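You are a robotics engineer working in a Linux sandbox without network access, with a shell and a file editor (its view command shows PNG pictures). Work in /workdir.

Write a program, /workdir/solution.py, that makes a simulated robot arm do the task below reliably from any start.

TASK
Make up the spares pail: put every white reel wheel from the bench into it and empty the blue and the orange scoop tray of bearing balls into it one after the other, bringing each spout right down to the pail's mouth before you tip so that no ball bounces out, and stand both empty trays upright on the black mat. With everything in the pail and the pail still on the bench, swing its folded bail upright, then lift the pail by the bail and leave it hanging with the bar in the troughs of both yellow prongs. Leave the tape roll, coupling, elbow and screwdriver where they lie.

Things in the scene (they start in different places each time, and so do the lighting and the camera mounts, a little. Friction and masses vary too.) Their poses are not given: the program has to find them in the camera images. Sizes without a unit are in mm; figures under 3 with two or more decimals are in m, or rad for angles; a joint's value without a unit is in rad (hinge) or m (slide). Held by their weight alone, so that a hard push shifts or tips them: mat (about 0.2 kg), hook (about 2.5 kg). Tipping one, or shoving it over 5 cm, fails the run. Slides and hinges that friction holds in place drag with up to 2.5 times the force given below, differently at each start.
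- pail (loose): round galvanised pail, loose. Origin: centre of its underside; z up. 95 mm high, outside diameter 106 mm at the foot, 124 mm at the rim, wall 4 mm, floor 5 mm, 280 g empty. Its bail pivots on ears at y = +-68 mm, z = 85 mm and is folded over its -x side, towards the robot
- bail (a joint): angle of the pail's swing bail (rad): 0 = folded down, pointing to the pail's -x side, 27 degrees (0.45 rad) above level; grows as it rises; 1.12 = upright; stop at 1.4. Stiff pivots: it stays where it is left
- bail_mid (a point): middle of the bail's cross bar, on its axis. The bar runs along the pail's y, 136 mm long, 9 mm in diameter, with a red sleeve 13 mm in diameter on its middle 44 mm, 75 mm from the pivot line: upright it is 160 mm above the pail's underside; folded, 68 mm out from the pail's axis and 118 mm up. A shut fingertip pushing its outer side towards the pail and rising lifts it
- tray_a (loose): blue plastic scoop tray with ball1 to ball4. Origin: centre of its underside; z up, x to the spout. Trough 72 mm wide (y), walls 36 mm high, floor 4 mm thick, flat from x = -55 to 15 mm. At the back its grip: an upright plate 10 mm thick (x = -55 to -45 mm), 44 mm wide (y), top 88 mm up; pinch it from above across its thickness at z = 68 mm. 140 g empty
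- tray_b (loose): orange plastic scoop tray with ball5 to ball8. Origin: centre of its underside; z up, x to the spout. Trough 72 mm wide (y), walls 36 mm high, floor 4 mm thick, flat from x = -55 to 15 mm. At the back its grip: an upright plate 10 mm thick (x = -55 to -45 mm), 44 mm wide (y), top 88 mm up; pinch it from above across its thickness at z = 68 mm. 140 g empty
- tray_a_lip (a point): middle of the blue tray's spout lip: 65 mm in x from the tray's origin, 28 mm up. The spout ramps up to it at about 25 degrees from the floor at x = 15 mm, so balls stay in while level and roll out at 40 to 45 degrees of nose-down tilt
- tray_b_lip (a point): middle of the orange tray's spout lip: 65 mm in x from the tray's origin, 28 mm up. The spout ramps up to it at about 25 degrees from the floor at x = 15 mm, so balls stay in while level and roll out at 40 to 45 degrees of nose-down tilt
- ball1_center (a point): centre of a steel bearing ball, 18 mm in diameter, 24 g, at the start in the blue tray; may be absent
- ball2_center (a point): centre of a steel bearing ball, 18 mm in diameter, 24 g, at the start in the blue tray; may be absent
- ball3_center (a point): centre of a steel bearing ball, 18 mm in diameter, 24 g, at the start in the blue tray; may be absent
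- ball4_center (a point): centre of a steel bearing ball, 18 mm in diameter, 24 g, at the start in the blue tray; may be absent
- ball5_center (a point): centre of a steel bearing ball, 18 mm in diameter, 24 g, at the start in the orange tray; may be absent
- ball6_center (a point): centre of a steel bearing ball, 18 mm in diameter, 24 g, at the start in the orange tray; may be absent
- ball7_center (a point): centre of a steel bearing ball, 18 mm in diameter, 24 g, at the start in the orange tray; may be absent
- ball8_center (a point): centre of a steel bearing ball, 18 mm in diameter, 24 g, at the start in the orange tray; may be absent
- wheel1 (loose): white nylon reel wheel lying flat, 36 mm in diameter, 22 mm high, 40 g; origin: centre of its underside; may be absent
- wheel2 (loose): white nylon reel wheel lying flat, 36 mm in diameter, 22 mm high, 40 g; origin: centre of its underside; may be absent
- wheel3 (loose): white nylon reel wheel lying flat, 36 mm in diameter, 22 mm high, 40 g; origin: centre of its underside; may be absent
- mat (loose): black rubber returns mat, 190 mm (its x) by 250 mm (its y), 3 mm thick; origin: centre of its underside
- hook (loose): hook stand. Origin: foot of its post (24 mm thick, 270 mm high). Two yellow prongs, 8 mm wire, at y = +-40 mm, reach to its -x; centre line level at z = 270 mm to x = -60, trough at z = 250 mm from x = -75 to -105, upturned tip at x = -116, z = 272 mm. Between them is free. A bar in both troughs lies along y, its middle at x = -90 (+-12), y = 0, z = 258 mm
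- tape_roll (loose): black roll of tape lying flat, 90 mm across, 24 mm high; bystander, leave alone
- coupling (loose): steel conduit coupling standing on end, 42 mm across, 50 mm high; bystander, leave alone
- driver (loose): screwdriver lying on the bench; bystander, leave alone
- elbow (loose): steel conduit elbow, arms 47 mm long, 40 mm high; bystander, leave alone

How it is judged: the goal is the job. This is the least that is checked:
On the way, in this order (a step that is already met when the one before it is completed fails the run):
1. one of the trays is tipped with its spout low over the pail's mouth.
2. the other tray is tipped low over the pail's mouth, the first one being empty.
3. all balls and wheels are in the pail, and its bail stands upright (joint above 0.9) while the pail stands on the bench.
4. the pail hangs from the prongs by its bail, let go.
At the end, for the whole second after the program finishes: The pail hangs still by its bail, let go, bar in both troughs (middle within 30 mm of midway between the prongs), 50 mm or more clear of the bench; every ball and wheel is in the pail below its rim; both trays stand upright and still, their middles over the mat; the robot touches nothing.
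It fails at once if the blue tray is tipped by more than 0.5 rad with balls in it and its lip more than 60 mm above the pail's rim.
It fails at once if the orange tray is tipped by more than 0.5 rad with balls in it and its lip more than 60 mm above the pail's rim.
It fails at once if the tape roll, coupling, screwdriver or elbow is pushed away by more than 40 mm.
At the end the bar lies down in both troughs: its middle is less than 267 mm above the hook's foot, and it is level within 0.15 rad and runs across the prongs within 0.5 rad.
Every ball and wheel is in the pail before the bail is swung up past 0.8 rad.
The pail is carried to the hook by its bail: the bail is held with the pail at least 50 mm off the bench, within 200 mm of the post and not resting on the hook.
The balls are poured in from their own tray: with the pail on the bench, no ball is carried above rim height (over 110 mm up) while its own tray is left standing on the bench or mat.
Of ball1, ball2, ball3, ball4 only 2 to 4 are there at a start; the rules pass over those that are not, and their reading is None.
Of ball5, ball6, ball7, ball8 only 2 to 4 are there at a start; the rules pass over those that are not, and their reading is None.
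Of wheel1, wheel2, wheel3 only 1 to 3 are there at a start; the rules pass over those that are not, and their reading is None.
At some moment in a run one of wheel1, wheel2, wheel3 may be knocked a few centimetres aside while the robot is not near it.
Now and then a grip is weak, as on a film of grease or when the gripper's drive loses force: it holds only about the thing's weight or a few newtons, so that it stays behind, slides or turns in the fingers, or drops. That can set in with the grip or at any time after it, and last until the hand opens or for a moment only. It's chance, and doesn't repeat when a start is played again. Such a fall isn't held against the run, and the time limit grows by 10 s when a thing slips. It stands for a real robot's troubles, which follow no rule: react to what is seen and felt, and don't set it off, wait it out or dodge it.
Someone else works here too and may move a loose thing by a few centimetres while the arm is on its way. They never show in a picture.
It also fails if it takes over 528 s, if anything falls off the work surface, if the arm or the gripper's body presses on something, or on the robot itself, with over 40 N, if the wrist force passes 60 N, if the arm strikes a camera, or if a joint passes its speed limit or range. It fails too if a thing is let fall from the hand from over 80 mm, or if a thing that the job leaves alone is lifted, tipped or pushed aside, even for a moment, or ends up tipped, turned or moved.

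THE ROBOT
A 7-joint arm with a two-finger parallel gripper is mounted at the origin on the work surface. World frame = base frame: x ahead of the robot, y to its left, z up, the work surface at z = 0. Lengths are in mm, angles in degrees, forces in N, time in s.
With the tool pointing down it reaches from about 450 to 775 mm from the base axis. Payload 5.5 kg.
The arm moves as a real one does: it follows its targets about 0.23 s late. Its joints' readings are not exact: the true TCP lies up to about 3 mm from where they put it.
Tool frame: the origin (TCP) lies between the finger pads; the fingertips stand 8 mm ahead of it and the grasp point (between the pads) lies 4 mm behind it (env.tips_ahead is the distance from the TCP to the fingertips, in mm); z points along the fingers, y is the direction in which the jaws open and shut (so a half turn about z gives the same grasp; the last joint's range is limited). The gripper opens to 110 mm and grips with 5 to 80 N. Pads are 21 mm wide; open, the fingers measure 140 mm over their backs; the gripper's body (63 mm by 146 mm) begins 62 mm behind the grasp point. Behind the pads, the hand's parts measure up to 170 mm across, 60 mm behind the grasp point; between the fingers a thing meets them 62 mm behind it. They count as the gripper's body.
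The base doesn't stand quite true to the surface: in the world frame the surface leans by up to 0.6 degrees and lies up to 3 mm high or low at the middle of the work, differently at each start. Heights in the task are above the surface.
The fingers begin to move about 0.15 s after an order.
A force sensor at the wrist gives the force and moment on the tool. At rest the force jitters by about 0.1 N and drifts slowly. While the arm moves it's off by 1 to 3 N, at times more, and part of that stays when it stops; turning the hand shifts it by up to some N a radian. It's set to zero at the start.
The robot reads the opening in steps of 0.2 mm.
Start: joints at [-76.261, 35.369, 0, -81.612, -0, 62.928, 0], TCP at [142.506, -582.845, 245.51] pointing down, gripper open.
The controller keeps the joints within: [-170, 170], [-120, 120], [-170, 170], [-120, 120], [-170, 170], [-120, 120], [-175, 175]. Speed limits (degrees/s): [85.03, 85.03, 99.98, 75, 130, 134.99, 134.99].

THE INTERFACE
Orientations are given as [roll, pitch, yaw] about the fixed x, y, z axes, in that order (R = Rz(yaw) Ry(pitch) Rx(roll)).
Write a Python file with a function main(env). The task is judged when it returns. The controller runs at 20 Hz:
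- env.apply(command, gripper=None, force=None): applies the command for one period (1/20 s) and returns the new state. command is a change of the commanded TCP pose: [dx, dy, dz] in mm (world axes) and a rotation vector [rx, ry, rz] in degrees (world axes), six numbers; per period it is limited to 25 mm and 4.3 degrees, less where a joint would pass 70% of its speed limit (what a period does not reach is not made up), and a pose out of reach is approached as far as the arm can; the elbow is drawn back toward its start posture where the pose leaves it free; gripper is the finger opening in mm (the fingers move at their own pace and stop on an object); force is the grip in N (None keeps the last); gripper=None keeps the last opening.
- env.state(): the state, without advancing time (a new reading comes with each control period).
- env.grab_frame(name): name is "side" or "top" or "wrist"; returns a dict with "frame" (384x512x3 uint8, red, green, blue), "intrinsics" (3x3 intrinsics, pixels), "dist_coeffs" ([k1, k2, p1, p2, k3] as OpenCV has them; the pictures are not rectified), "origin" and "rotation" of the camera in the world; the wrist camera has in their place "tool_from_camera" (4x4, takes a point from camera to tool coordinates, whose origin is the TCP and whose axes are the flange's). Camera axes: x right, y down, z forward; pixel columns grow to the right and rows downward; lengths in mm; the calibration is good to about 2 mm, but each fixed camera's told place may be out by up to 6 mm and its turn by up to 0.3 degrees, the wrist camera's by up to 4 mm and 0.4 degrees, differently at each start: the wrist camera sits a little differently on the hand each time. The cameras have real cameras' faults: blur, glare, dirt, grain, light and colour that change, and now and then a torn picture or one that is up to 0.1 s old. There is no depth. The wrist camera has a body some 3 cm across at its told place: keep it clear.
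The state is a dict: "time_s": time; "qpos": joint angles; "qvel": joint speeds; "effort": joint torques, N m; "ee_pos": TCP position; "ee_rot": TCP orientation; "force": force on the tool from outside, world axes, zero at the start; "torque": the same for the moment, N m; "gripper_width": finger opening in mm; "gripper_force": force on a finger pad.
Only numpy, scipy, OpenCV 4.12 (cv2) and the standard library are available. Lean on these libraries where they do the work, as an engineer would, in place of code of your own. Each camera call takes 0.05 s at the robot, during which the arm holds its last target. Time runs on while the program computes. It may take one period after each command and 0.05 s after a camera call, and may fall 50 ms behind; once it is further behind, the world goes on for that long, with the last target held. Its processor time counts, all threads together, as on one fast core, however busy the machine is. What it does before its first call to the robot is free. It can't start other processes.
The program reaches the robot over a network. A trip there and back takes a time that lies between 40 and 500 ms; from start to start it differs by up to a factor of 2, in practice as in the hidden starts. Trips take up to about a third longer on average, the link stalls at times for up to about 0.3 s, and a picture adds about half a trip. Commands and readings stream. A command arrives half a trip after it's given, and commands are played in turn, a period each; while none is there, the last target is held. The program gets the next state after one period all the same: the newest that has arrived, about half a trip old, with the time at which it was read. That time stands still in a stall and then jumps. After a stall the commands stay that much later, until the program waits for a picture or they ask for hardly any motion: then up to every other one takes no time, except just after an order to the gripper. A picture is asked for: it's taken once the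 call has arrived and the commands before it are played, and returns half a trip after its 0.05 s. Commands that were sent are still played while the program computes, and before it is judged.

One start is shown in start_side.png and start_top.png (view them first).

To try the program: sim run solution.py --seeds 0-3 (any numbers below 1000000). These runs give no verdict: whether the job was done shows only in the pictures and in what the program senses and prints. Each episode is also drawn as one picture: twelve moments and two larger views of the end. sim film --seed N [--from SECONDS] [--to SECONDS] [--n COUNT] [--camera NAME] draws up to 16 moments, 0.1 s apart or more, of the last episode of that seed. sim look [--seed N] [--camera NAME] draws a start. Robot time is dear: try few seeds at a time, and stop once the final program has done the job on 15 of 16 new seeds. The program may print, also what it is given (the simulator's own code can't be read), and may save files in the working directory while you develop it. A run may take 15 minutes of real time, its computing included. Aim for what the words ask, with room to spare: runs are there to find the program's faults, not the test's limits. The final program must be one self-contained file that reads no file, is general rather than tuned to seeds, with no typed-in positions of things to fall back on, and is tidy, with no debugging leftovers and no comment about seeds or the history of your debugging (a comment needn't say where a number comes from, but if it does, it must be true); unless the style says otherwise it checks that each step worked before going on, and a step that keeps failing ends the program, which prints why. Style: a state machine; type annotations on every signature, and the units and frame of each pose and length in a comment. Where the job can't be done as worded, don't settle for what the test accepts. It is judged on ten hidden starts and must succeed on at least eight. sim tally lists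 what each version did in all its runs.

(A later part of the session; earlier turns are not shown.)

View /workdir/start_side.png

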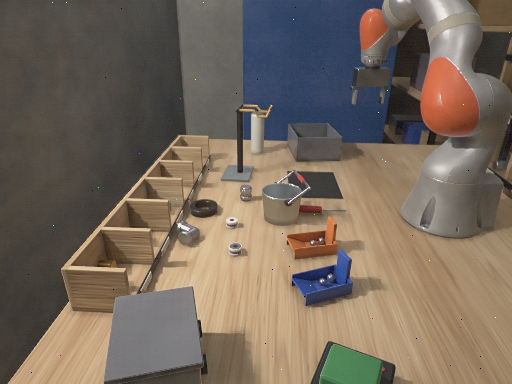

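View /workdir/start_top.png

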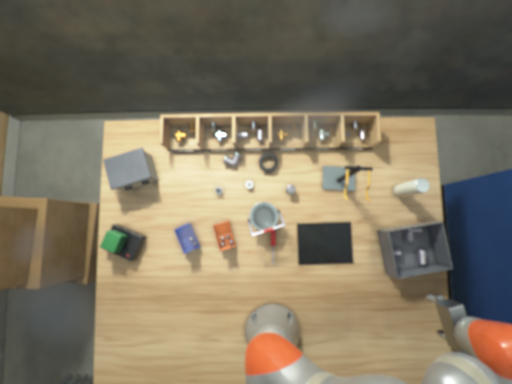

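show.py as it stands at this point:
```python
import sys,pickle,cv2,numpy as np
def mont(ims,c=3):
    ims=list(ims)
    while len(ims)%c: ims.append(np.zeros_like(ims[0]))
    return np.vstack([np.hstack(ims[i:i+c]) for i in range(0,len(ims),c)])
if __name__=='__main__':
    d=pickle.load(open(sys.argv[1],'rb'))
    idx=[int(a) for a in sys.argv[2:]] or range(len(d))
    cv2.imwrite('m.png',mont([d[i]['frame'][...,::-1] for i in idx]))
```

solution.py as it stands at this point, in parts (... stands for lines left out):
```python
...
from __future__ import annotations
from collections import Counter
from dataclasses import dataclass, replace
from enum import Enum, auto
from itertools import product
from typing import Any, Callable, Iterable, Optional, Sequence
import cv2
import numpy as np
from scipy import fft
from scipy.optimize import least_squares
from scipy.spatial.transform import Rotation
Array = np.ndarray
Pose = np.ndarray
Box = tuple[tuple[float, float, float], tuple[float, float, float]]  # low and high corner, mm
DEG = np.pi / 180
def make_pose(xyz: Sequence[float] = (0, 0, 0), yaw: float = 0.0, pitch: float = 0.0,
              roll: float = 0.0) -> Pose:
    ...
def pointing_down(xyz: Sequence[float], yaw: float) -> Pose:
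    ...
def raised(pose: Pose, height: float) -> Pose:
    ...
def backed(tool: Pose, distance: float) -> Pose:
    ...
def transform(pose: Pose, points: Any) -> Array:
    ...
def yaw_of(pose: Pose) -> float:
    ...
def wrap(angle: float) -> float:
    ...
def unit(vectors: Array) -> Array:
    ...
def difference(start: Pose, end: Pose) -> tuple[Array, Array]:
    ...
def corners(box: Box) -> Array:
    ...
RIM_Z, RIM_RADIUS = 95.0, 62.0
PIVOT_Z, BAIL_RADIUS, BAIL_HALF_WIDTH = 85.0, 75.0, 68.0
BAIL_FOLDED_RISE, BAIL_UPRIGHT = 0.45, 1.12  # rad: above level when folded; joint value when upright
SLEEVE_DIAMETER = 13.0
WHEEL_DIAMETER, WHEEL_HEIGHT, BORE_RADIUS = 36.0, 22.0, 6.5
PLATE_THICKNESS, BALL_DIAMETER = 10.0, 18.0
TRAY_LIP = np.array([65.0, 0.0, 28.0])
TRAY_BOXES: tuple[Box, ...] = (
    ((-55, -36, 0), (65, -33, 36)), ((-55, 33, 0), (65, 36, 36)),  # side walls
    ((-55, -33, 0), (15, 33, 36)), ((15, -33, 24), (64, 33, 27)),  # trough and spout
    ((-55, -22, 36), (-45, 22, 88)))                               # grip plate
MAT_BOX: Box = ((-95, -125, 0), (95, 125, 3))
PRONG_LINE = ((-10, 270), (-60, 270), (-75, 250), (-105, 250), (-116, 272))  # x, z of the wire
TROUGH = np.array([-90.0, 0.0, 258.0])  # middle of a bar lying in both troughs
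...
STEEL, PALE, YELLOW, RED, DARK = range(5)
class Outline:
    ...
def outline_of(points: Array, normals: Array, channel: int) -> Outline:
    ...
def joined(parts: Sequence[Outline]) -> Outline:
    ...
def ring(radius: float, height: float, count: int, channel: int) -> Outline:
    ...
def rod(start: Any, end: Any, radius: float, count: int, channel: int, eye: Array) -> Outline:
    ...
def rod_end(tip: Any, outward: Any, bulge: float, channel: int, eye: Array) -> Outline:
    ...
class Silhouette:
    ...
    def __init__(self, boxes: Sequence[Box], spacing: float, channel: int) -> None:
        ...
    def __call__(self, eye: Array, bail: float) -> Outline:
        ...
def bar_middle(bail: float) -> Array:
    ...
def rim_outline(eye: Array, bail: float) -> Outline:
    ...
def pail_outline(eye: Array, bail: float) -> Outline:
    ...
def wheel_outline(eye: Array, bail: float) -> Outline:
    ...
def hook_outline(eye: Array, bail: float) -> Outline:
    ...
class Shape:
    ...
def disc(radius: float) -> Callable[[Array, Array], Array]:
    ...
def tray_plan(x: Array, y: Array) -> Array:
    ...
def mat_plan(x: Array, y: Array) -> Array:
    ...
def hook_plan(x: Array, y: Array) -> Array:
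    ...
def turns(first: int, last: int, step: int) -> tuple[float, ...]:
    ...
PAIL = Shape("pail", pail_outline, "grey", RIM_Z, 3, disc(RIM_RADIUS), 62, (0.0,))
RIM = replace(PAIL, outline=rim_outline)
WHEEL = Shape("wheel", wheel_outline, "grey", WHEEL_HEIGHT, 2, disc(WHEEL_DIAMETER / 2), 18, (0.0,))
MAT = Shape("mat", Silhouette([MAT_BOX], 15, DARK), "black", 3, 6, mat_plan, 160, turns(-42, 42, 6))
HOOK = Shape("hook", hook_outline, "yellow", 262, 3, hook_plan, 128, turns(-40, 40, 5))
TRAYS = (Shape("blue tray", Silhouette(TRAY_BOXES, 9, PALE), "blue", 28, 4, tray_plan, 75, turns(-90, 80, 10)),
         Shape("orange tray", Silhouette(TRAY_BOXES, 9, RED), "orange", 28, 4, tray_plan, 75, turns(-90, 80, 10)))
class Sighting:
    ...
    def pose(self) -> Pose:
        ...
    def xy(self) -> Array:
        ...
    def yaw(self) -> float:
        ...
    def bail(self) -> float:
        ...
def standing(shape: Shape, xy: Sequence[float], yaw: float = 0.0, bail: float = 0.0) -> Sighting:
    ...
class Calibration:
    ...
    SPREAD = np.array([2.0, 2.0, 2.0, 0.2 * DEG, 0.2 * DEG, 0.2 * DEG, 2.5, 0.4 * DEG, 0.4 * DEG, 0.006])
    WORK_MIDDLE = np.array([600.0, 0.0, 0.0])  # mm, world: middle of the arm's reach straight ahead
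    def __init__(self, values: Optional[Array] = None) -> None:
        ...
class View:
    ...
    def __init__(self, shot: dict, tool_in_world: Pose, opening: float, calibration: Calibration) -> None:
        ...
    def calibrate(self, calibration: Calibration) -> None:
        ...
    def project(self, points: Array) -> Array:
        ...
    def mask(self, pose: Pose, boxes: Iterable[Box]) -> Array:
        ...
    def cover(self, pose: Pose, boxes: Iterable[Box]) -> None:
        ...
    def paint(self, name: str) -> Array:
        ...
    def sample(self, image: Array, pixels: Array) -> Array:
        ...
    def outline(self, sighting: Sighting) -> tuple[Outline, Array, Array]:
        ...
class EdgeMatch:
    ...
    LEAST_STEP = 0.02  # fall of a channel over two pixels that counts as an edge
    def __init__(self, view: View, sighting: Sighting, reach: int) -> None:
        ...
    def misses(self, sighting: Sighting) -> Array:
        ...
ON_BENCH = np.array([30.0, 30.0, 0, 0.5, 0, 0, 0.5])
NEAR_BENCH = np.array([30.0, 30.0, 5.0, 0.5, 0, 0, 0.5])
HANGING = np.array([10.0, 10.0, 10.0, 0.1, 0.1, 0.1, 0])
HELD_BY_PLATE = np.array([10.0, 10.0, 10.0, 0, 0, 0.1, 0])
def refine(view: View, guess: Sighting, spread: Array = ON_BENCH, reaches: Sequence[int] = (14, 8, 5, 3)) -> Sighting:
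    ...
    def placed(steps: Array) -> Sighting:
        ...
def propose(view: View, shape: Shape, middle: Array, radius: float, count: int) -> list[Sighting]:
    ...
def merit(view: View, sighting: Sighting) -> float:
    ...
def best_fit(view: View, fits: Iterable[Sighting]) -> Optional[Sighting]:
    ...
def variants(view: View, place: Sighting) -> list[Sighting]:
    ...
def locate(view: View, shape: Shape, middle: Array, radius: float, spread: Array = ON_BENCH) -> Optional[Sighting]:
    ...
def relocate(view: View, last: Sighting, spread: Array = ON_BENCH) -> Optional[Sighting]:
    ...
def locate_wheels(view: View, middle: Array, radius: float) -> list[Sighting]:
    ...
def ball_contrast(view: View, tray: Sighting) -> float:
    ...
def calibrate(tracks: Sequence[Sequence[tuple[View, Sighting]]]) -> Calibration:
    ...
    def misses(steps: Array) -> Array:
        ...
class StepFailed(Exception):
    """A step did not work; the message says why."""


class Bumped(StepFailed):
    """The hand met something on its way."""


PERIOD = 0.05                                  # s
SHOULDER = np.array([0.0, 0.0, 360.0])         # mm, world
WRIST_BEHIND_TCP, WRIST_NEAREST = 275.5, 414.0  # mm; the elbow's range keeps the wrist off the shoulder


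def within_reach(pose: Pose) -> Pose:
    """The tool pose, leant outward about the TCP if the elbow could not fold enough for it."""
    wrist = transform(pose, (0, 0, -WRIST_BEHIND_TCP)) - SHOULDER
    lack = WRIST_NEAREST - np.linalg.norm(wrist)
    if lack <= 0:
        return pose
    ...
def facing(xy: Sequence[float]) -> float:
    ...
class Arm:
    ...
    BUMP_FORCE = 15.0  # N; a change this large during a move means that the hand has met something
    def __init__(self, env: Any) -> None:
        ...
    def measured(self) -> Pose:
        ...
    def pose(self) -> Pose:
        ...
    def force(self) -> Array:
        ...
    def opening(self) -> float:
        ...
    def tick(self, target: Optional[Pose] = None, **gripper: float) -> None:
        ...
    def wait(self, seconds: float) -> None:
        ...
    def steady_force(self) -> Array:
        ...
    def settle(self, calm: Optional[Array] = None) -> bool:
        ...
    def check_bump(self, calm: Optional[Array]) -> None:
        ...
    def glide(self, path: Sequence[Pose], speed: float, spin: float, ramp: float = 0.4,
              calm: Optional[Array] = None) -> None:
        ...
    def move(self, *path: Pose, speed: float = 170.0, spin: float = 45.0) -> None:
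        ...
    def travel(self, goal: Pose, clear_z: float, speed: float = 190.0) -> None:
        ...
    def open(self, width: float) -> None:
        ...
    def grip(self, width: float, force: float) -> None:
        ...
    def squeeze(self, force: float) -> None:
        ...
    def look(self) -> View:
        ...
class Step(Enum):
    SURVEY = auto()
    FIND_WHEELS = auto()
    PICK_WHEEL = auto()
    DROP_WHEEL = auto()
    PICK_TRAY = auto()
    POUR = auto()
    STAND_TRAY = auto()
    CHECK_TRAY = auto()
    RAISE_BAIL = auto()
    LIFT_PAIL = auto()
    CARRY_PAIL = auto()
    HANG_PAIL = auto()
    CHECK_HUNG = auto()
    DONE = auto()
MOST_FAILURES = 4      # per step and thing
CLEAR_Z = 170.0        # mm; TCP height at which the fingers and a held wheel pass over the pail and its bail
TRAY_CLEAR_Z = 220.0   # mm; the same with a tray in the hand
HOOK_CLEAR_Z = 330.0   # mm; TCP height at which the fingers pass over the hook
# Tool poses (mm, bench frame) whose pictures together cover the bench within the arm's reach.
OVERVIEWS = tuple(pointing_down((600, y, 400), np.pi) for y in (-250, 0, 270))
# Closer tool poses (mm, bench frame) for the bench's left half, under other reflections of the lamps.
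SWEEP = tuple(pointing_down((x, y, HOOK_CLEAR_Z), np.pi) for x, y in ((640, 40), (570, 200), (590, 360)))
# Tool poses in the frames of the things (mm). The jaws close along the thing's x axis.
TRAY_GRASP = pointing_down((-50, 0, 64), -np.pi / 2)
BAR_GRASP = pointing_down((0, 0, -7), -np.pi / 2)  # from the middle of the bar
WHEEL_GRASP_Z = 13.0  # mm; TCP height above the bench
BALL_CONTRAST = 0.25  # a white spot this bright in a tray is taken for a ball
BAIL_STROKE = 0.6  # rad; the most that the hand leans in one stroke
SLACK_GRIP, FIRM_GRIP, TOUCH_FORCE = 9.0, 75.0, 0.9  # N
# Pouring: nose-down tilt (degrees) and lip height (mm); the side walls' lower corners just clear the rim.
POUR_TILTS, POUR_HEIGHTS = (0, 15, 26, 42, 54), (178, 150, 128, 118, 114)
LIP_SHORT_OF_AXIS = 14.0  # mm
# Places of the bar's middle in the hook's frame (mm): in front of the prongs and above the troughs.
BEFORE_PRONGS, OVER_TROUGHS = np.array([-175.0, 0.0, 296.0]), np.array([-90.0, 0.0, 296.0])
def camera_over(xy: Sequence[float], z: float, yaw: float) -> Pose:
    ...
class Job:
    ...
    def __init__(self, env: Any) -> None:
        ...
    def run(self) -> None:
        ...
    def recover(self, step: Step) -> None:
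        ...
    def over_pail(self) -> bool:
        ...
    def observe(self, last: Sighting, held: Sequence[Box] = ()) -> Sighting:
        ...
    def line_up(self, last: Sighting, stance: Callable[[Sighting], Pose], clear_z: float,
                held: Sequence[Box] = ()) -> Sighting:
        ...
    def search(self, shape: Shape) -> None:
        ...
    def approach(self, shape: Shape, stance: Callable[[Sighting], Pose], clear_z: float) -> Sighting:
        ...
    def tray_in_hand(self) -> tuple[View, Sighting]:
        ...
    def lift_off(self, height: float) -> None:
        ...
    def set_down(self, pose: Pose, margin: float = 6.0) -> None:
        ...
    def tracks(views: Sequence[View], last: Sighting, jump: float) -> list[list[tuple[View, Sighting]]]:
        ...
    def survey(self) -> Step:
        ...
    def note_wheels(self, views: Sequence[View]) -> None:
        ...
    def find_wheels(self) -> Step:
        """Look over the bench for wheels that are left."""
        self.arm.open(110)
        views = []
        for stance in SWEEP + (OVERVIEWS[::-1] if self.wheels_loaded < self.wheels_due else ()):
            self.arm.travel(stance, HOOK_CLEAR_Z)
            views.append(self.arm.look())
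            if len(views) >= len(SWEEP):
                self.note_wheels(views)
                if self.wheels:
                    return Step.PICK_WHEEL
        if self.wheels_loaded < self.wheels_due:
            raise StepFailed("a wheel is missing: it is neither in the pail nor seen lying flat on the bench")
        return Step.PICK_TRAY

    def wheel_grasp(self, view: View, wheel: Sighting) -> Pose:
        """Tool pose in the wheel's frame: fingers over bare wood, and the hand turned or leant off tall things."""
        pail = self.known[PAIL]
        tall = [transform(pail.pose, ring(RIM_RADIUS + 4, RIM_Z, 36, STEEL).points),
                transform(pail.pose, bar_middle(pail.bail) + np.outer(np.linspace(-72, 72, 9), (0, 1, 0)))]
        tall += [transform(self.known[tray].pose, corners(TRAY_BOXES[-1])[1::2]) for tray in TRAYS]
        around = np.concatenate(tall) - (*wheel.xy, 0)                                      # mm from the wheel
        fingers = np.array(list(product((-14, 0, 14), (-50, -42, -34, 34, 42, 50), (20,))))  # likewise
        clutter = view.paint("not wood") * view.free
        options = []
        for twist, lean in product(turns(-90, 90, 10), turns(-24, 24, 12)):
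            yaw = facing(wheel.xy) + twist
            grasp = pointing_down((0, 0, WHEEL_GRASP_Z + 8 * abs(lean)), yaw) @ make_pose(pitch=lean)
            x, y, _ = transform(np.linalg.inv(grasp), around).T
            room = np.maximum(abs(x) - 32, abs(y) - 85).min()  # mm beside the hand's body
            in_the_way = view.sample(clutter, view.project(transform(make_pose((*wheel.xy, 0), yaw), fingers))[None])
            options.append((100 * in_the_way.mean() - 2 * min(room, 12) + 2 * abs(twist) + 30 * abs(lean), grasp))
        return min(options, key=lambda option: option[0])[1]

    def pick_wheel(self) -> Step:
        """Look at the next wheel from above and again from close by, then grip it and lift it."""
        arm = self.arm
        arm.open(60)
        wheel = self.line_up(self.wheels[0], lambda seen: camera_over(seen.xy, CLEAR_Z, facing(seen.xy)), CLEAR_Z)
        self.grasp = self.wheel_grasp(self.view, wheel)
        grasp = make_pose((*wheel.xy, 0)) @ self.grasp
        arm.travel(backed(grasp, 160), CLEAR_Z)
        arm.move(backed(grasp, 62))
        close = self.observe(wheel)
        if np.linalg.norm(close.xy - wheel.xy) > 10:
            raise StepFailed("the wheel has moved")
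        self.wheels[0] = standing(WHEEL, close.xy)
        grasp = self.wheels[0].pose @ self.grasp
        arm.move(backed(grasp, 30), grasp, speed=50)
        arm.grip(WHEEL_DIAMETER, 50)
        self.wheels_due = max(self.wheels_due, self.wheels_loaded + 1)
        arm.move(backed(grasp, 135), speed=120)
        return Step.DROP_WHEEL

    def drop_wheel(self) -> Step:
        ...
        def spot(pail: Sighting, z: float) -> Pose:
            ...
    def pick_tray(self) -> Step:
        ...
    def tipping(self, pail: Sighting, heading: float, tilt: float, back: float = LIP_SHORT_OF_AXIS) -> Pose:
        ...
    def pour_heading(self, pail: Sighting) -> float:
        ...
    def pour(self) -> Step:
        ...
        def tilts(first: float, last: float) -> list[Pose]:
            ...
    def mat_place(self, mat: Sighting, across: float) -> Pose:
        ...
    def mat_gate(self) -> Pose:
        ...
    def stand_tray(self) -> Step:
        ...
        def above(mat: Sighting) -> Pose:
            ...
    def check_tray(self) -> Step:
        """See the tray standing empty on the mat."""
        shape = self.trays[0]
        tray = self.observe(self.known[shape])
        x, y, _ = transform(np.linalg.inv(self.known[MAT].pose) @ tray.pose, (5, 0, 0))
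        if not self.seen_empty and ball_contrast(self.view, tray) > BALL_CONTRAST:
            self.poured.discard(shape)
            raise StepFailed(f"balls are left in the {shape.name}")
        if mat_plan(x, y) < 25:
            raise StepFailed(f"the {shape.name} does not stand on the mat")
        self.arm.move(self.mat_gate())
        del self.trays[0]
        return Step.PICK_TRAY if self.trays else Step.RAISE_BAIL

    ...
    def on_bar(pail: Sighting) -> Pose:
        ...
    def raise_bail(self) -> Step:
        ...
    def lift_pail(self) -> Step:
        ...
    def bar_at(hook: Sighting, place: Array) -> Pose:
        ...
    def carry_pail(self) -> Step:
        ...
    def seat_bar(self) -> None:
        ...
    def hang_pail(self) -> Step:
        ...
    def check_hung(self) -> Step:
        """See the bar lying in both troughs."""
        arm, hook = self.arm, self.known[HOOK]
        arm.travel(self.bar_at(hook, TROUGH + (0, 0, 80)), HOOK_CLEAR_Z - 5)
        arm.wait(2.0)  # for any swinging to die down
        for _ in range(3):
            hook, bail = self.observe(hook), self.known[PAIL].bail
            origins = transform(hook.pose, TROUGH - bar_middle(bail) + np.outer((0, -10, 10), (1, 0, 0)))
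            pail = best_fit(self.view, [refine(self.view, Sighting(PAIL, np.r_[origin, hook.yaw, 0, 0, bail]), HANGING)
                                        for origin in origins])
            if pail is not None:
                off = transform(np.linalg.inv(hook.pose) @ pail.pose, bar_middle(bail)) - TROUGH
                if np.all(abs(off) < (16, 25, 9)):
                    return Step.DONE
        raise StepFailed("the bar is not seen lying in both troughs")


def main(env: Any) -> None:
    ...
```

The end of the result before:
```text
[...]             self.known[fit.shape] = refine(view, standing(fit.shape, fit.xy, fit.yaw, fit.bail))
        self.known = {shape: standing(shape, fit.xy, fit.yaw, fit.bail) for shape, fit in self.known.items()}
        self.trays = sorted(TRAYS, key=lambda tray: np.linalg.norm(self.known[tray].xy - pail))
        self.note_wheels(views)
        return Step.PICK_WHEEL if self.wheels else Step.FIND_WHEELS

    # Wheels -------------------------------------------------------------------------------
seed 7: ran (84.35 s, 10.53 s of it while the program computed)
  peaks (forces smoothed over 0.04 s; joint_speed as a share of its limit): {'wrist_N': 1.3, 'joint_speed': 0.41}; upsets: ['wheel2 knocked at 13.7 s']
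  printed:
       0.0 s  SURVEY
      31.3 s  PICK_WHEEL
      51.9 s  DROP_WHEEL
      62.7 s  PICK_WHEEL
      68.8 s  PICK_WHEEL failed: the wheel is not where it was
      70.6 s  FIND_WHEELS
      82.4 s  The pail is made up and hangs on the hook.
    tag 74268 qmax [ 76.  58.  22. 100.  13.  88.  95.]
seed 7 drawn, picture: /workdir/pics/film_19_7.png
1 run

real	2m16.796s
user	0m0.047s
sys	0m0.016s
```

```bash
cd /workdir; sed -i 's/(turns(24,24,1) if self.wheels_loaded else turns(-24, 24, 12))/(turns(-24,-24,1) if self.wheels_loaded else turns(24, 24, 1))/' lean.py; sim run lean.py --seeds 8; sim film --seed 8 --from 44 --to 92 --n 16 --camera side
```

```text
seed 8: ran (170.22 s, 12.07 s of it while the program computed)
  peaks (forces smoothed over 0.04 s; joint_speed as a share of its limit): {'wrist_N': 1.63, 'joint_speed': 0.7}; upsets: ['wheel3 knocked at 16.1 s']
  printed:
       0.0 s  SURVEY
      33.8 s  PICK_WHEEL
      54.1 s  PICK_WHEEL failed: the arm cannot reach [718. 299. 163.]
      62.2 s  FIND_WHEELS
      74.8 s  PICK_WHEEL
      89.3 s  PICK_WHEEL failed: the arm cannot reach [717. 295. 163.]
      97.5 s  FIND_WHEELS
     110.2 s  PICK_WHEEL
     124.4 s  PICK_WHEEL failed: the arm cannot reach [717. 295. 163.]
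     132.8 s  FIND_WHEELS
     145.4 s  PICK_WHEEL
     160.2 s  PICK_WHEEL failed: the arm cannot reach [717. 295. 163.]
    Giving up: PICK_WHEEL failed 4 times, last because the arm cannot reach [717. 295. 163.].
    tag 96118 qmax [ 76. 102.  68. 101.  89. 120.  96.]
seed 8 drawn, picture: /workdir/pics/film_20_8.png
1 run
picture: /workdir/pics/part_1_8.png
```

```bash
cd /workdir; python3 - <<'E'
s=open('solution.py').read()
def rep(a,b):
    global s
    assert s.count(a)==1, (s.count(a),a)
    s=s.replace(a,b)
rep("""        arm.travel(backed(grasp, 160), CLEAR_Z)
        arm.move(backed(grasp, 62))
""","""        arm.travel(backed(grasp, WHEEL_HOVER), CLEAR_Z)
""")
rep("""        arm.move(backed(grasp, 135), speed=120)
""","""        hover = backed(grasp, WHEEL_HOVER)
        arm.move(hover, pointing_down((*hover[:2, 3], 145), yaw_of(hover)), speed=120)
""")
rep("WHEEL_GRASP_Z = 13.0  # mm; TCP height above the bench\n","WHEEL_GRASP_Z, WHEEL_HOVER = 13.0, 62.0  # mm: TCP height above the bench; distance back for the last look\n")
rep("""            x, y, _ = transform(np.linalg.inv(grasp), around).T
""","""            wrist = backed(grasp, WHEEL_HOVER + WRIST_BEHIND_TCP)[:3, 3] + (*wheel.xy, 0)
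            if lean and np.linalg.norm(wrist - SHOULDER) > WRIST_FARTHEST:
                continue
            x, y, _ = transform(np.linalg.inv(grasp), around).T
""")
rep("""PERIOD = 0.05                                  # s
SHOULDER = np.array([0.0, 0.0, 360.0])         # mm, world
WRIST_BEHIND_TCP, WRIST_NEAREST = 275.5, 414.0  # mm; the elbow's range keeps the wrist off the shoulder
""","""PERIOD = 0.05                                 # s
SHOULDER = np.array([0.0, 0.0, 360.0])        # mm, world
WRIST_BEHIND_TCP = 275.5                      # mm
WRIST_NEAREST, WRIST_FARTHEST = 414.0, 785.0  # mm from the shoulder, with the elbow inside its range
""")
open('solution.py','w').write(s)
t=s.replace("+ 30 * abs(lean)","- 300 * lean * (1 - 2 * self.wheels_loaded)").replace("        return Step.PICK_TRAY\n\n    def wheel_grasp","        return Step.DONE\n\n    def wheel_grasp").replace("        grasp = make_pose((*wheel.xy, 0)) @ self.grasp\n","        grasp = make_pose((*wheel.xy, 0)) @ self.grasp; dbg(wheel.xy,grasp[:3,2])\n")
open('lean.py','w').write(t+open('dev_tail.py').read())
E
sim run lean.py --seeds 3; sim film --seed 3 --from 42 --to 86 --n 16 --camera side
```

```text
seed 3: ran (100.81 s, 11.54 s of it while the program computed)
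  peaks (forces smoothed over 0.04 s; joint_speed as a share of its limit): {'wrist_N': 1.48, 'joint_speed': 0.58}; upsets: ['pail was moved 25 mm at 22.2 s', 'wheel3 knocked at 34.5 s']
  printed:
       0.0 s  SURVEY
      29.8 s  PICK_WHEEL
             [592.96 340.06] [-0.07 -0.4  -0.91]
      51.5 s  DROP_WHEEL
      62.0 s  PICK_WHEEL
             [605.41 280.74] [ 0.37  0.17 -0.91]
      77.2 s  DROP_WHEEL
      87.4 s  FIND_WHEELS
      98.9 s  The pail is made up and hangs on the hook.
    tag 80635 qmax [ 76.  76.  22. 100.  17.  88.  95.]
seed 3 drawn, picture: /workdir/pics/film_21_3.png
1 run
picture: /workdir/pics/part_2_3.png
```

```bash
cd /workdir; md5sum solution.py; sim run solution.py --seeds 100-103 > b1.txt; sim run solution.py --seeds 104-107 > b2.txt; cat b1.txt b2.txt | grep -vE '^ +[0-9.]+ s  [A-Z_]+$|printed:'
```

```text
06d6a5915d114cb0f96bd859d491a488  solution.py
seed 100: ran (279.75 s, 12.28 s of it while the program computed)
  peaks (forces smoothed over 0.04 s; joint_speed as a share of its limit): {'wrist_N': 19.52, 'joint_speed': 0.5}; upsets: ['wheel3 knocked at 19.3 s']
      69.1 s  PICK_WHEEL failed: the wheel is not where it was
      96.7 s  PICK_TRAY failed: the grip has too little force
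     278.0 s  The pail is made up and hangs on the hook.
seed 101: ran (296.51 s, 10.64 s of it while the program computed)
  peaks (forces smoothed over 0.04 s; joint_speed as a share of its limit): {'wrist_N': 20.74, 'joint_speed': 0.51}; upsets: ['wheel1 knocked at 30.5 s']
     294.8 s  The pail is made up and hangs on the hook.
seed 102: ran (304.38 s, 14.72 s of it while the program computed)
  peaks (forces smoothed over 0.04 s; joint_speed as a share of its limit): {'wrist_N': 21.11, 'joint_speed': 0.55}; upsets: ['wheel2 knocked at 10.8 s', 'pail was moved 26 mm at 23.8 s']
     118.5 s  PICK_WHEEL failed: the wheel is not where it was
     302.6 s  The pail is made up and hangs on the hook.
seed 103: ran (260.48 s, 13.73 s of it while the program computed)
  peaks (forces smoothed over 0.04 s; joint_speed as a share of its limit): {'wrist_N': 15.04, 'joint_speed': 0.56}; upsets: ['pail was moved 18 mm at 24.6 s', 'wheel2 knocked at 35.3 s']
     258.6 s  The pail is made up and hangs on the hook.
seed 100 drawn, picture: /workdir/pics/film_25_100.png
seed 101 drawn, picture: /workdir/pics/film_25_101.png
seed 102 drawn, picture: /workdir/pics/film_25_102.png
seed 103 drawn, picture: /workdir/pics/film_25_103.png
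4 run
seed 104: ran (270.47 s, 14.62 s of it while the program computed)
  peaks (forces smoothed over 0.04 s; joint_speed as a share of its limit): {'wrist_N': 13.18, 'joint_speed': 0.52}; upsets: ['wheel1 knocked at 29.1 s']
      90.3 s  PICK_WHEEL failed: the wheel is not where it was
     268.8 s  The pail is made up and hangs on the hook.
seed 105: ran (315.66 s, 15.32 s of it while the program computed)
  peaks (forces smoothed over 0.04 s; joint_speed as a share of its limit): {'wrist_N': 22.31, 'joint_speed': 0.65}; upsets: ['wheel1 knocked at 29.2 s', 'pail was moved 29 mm at 50.2 s']
     111.9 s  PICK_WHEEL failed: the wheel is not where it was
     313.6 s  The pail is made up and hangs on the hook.
seed 106: ran (258.87 s, 14.19 s of it while the program computed)
  peaks (forces smoothed over 0.04 s; joint_speed as a share of its limit): {'wrist_N': 20.9, 'joint_speed': 0.48}; upsets: ['wheel2 knocked at 69.9 s']
     257.1 s  The pail is made up and hangs on the hook.
seed 107: ran (291.33 s, 14.47 s of it while the program computed)
  peaks (forces smoothed over 0.04 s; joint_speed as a share of its limit): {'wrist_N': 21.59, 'joint_speed': 0.57}; upsets: ['wheel2 knocked at 51.3 s']
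     289.6 s  The pail is made up and hangs on the hook.
seed 104 drawn, picture: /workdir/pics/film_29_104.png
seed 105 drawn, picture: /workdir/pics/film_29_105.png
seed 106 drawn, picture: /workdir/pics/film_29_106.png
seed 107 drawn, picture: /workdir/pics/film_29_107.png
4 run
```

```bash
cd /workdir; cat > audit2.py <<'E'
import sys,re,subprocess,cv2,numpy as np
from show import mont
txt=open(sys.argv[1]).read(); rows=[]
def film(seed,t):
    o=subprocess.run(f'sim film --seed {seed} --from {t} --to {t+0.2} --n 1 --camera wrist',shell=True,capture_output=True,text=True).stdout
    return cv2.imread(o.split()[-1])
for seed,body in re.findall(r'^seed (\d+): (.*?)(?=^seed )',txt,re.S|re.M):
    tb=float(re.findall(r'([\d.]+) s  LIFT_PAIL',body)[0]); tr=float(re.findall(r'([\d.]+) s  RAISE_BAIL',body)[0])
    F=cv2.imread(re.search(rf'seed {seed} drawn, picture: (\S+)',txt)[1])
    a,b=film(seed,13.5),film(seed,tr+6.6); print(seed,a.shape,'wheel drops',len(re.findall(r'DROP_WHEEL\n',body)))
    h,w=b.shape[:2]; g=lambda im:(255*(im/255.)**.6).astype(np.uint8)
    R=lambda im:cv2.resize(im,(512,384),interpolation=cv2.INTER_CUBIC)
    rows+=[R(a[int(.1*h):int(.83*h),int(.15*w):int(.88*w)]),R(g(b[int(.07*h):int(.53*h),int(.28*w):int(.74*w)])),R(F[675:,:600]),R(F[790:1015,750:1050])]
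cv2.imwrite(sys.argv[2],mont(rows,4))
E
python3 audit2.py b1.txt m.png; python3 audit2.py b2.txt m2.png
```

View /workdir/m.png

View /workdir/m2.png

```text
100 (450, 1200, 3) wheel drops 1
101 (450, 1200, 3) wheel drops 3
102 (450, 1200, 3) wheel drops 3
103 (450, 1200, 3) wheel drops 1
104 (450, 1200, 3) wheel drops 2
105 (450, 1200, 3) wheel drops 2
106 (450, 1200, 3) wheel drops 1
107 (450, 1200, 3) wheel drops 3
```

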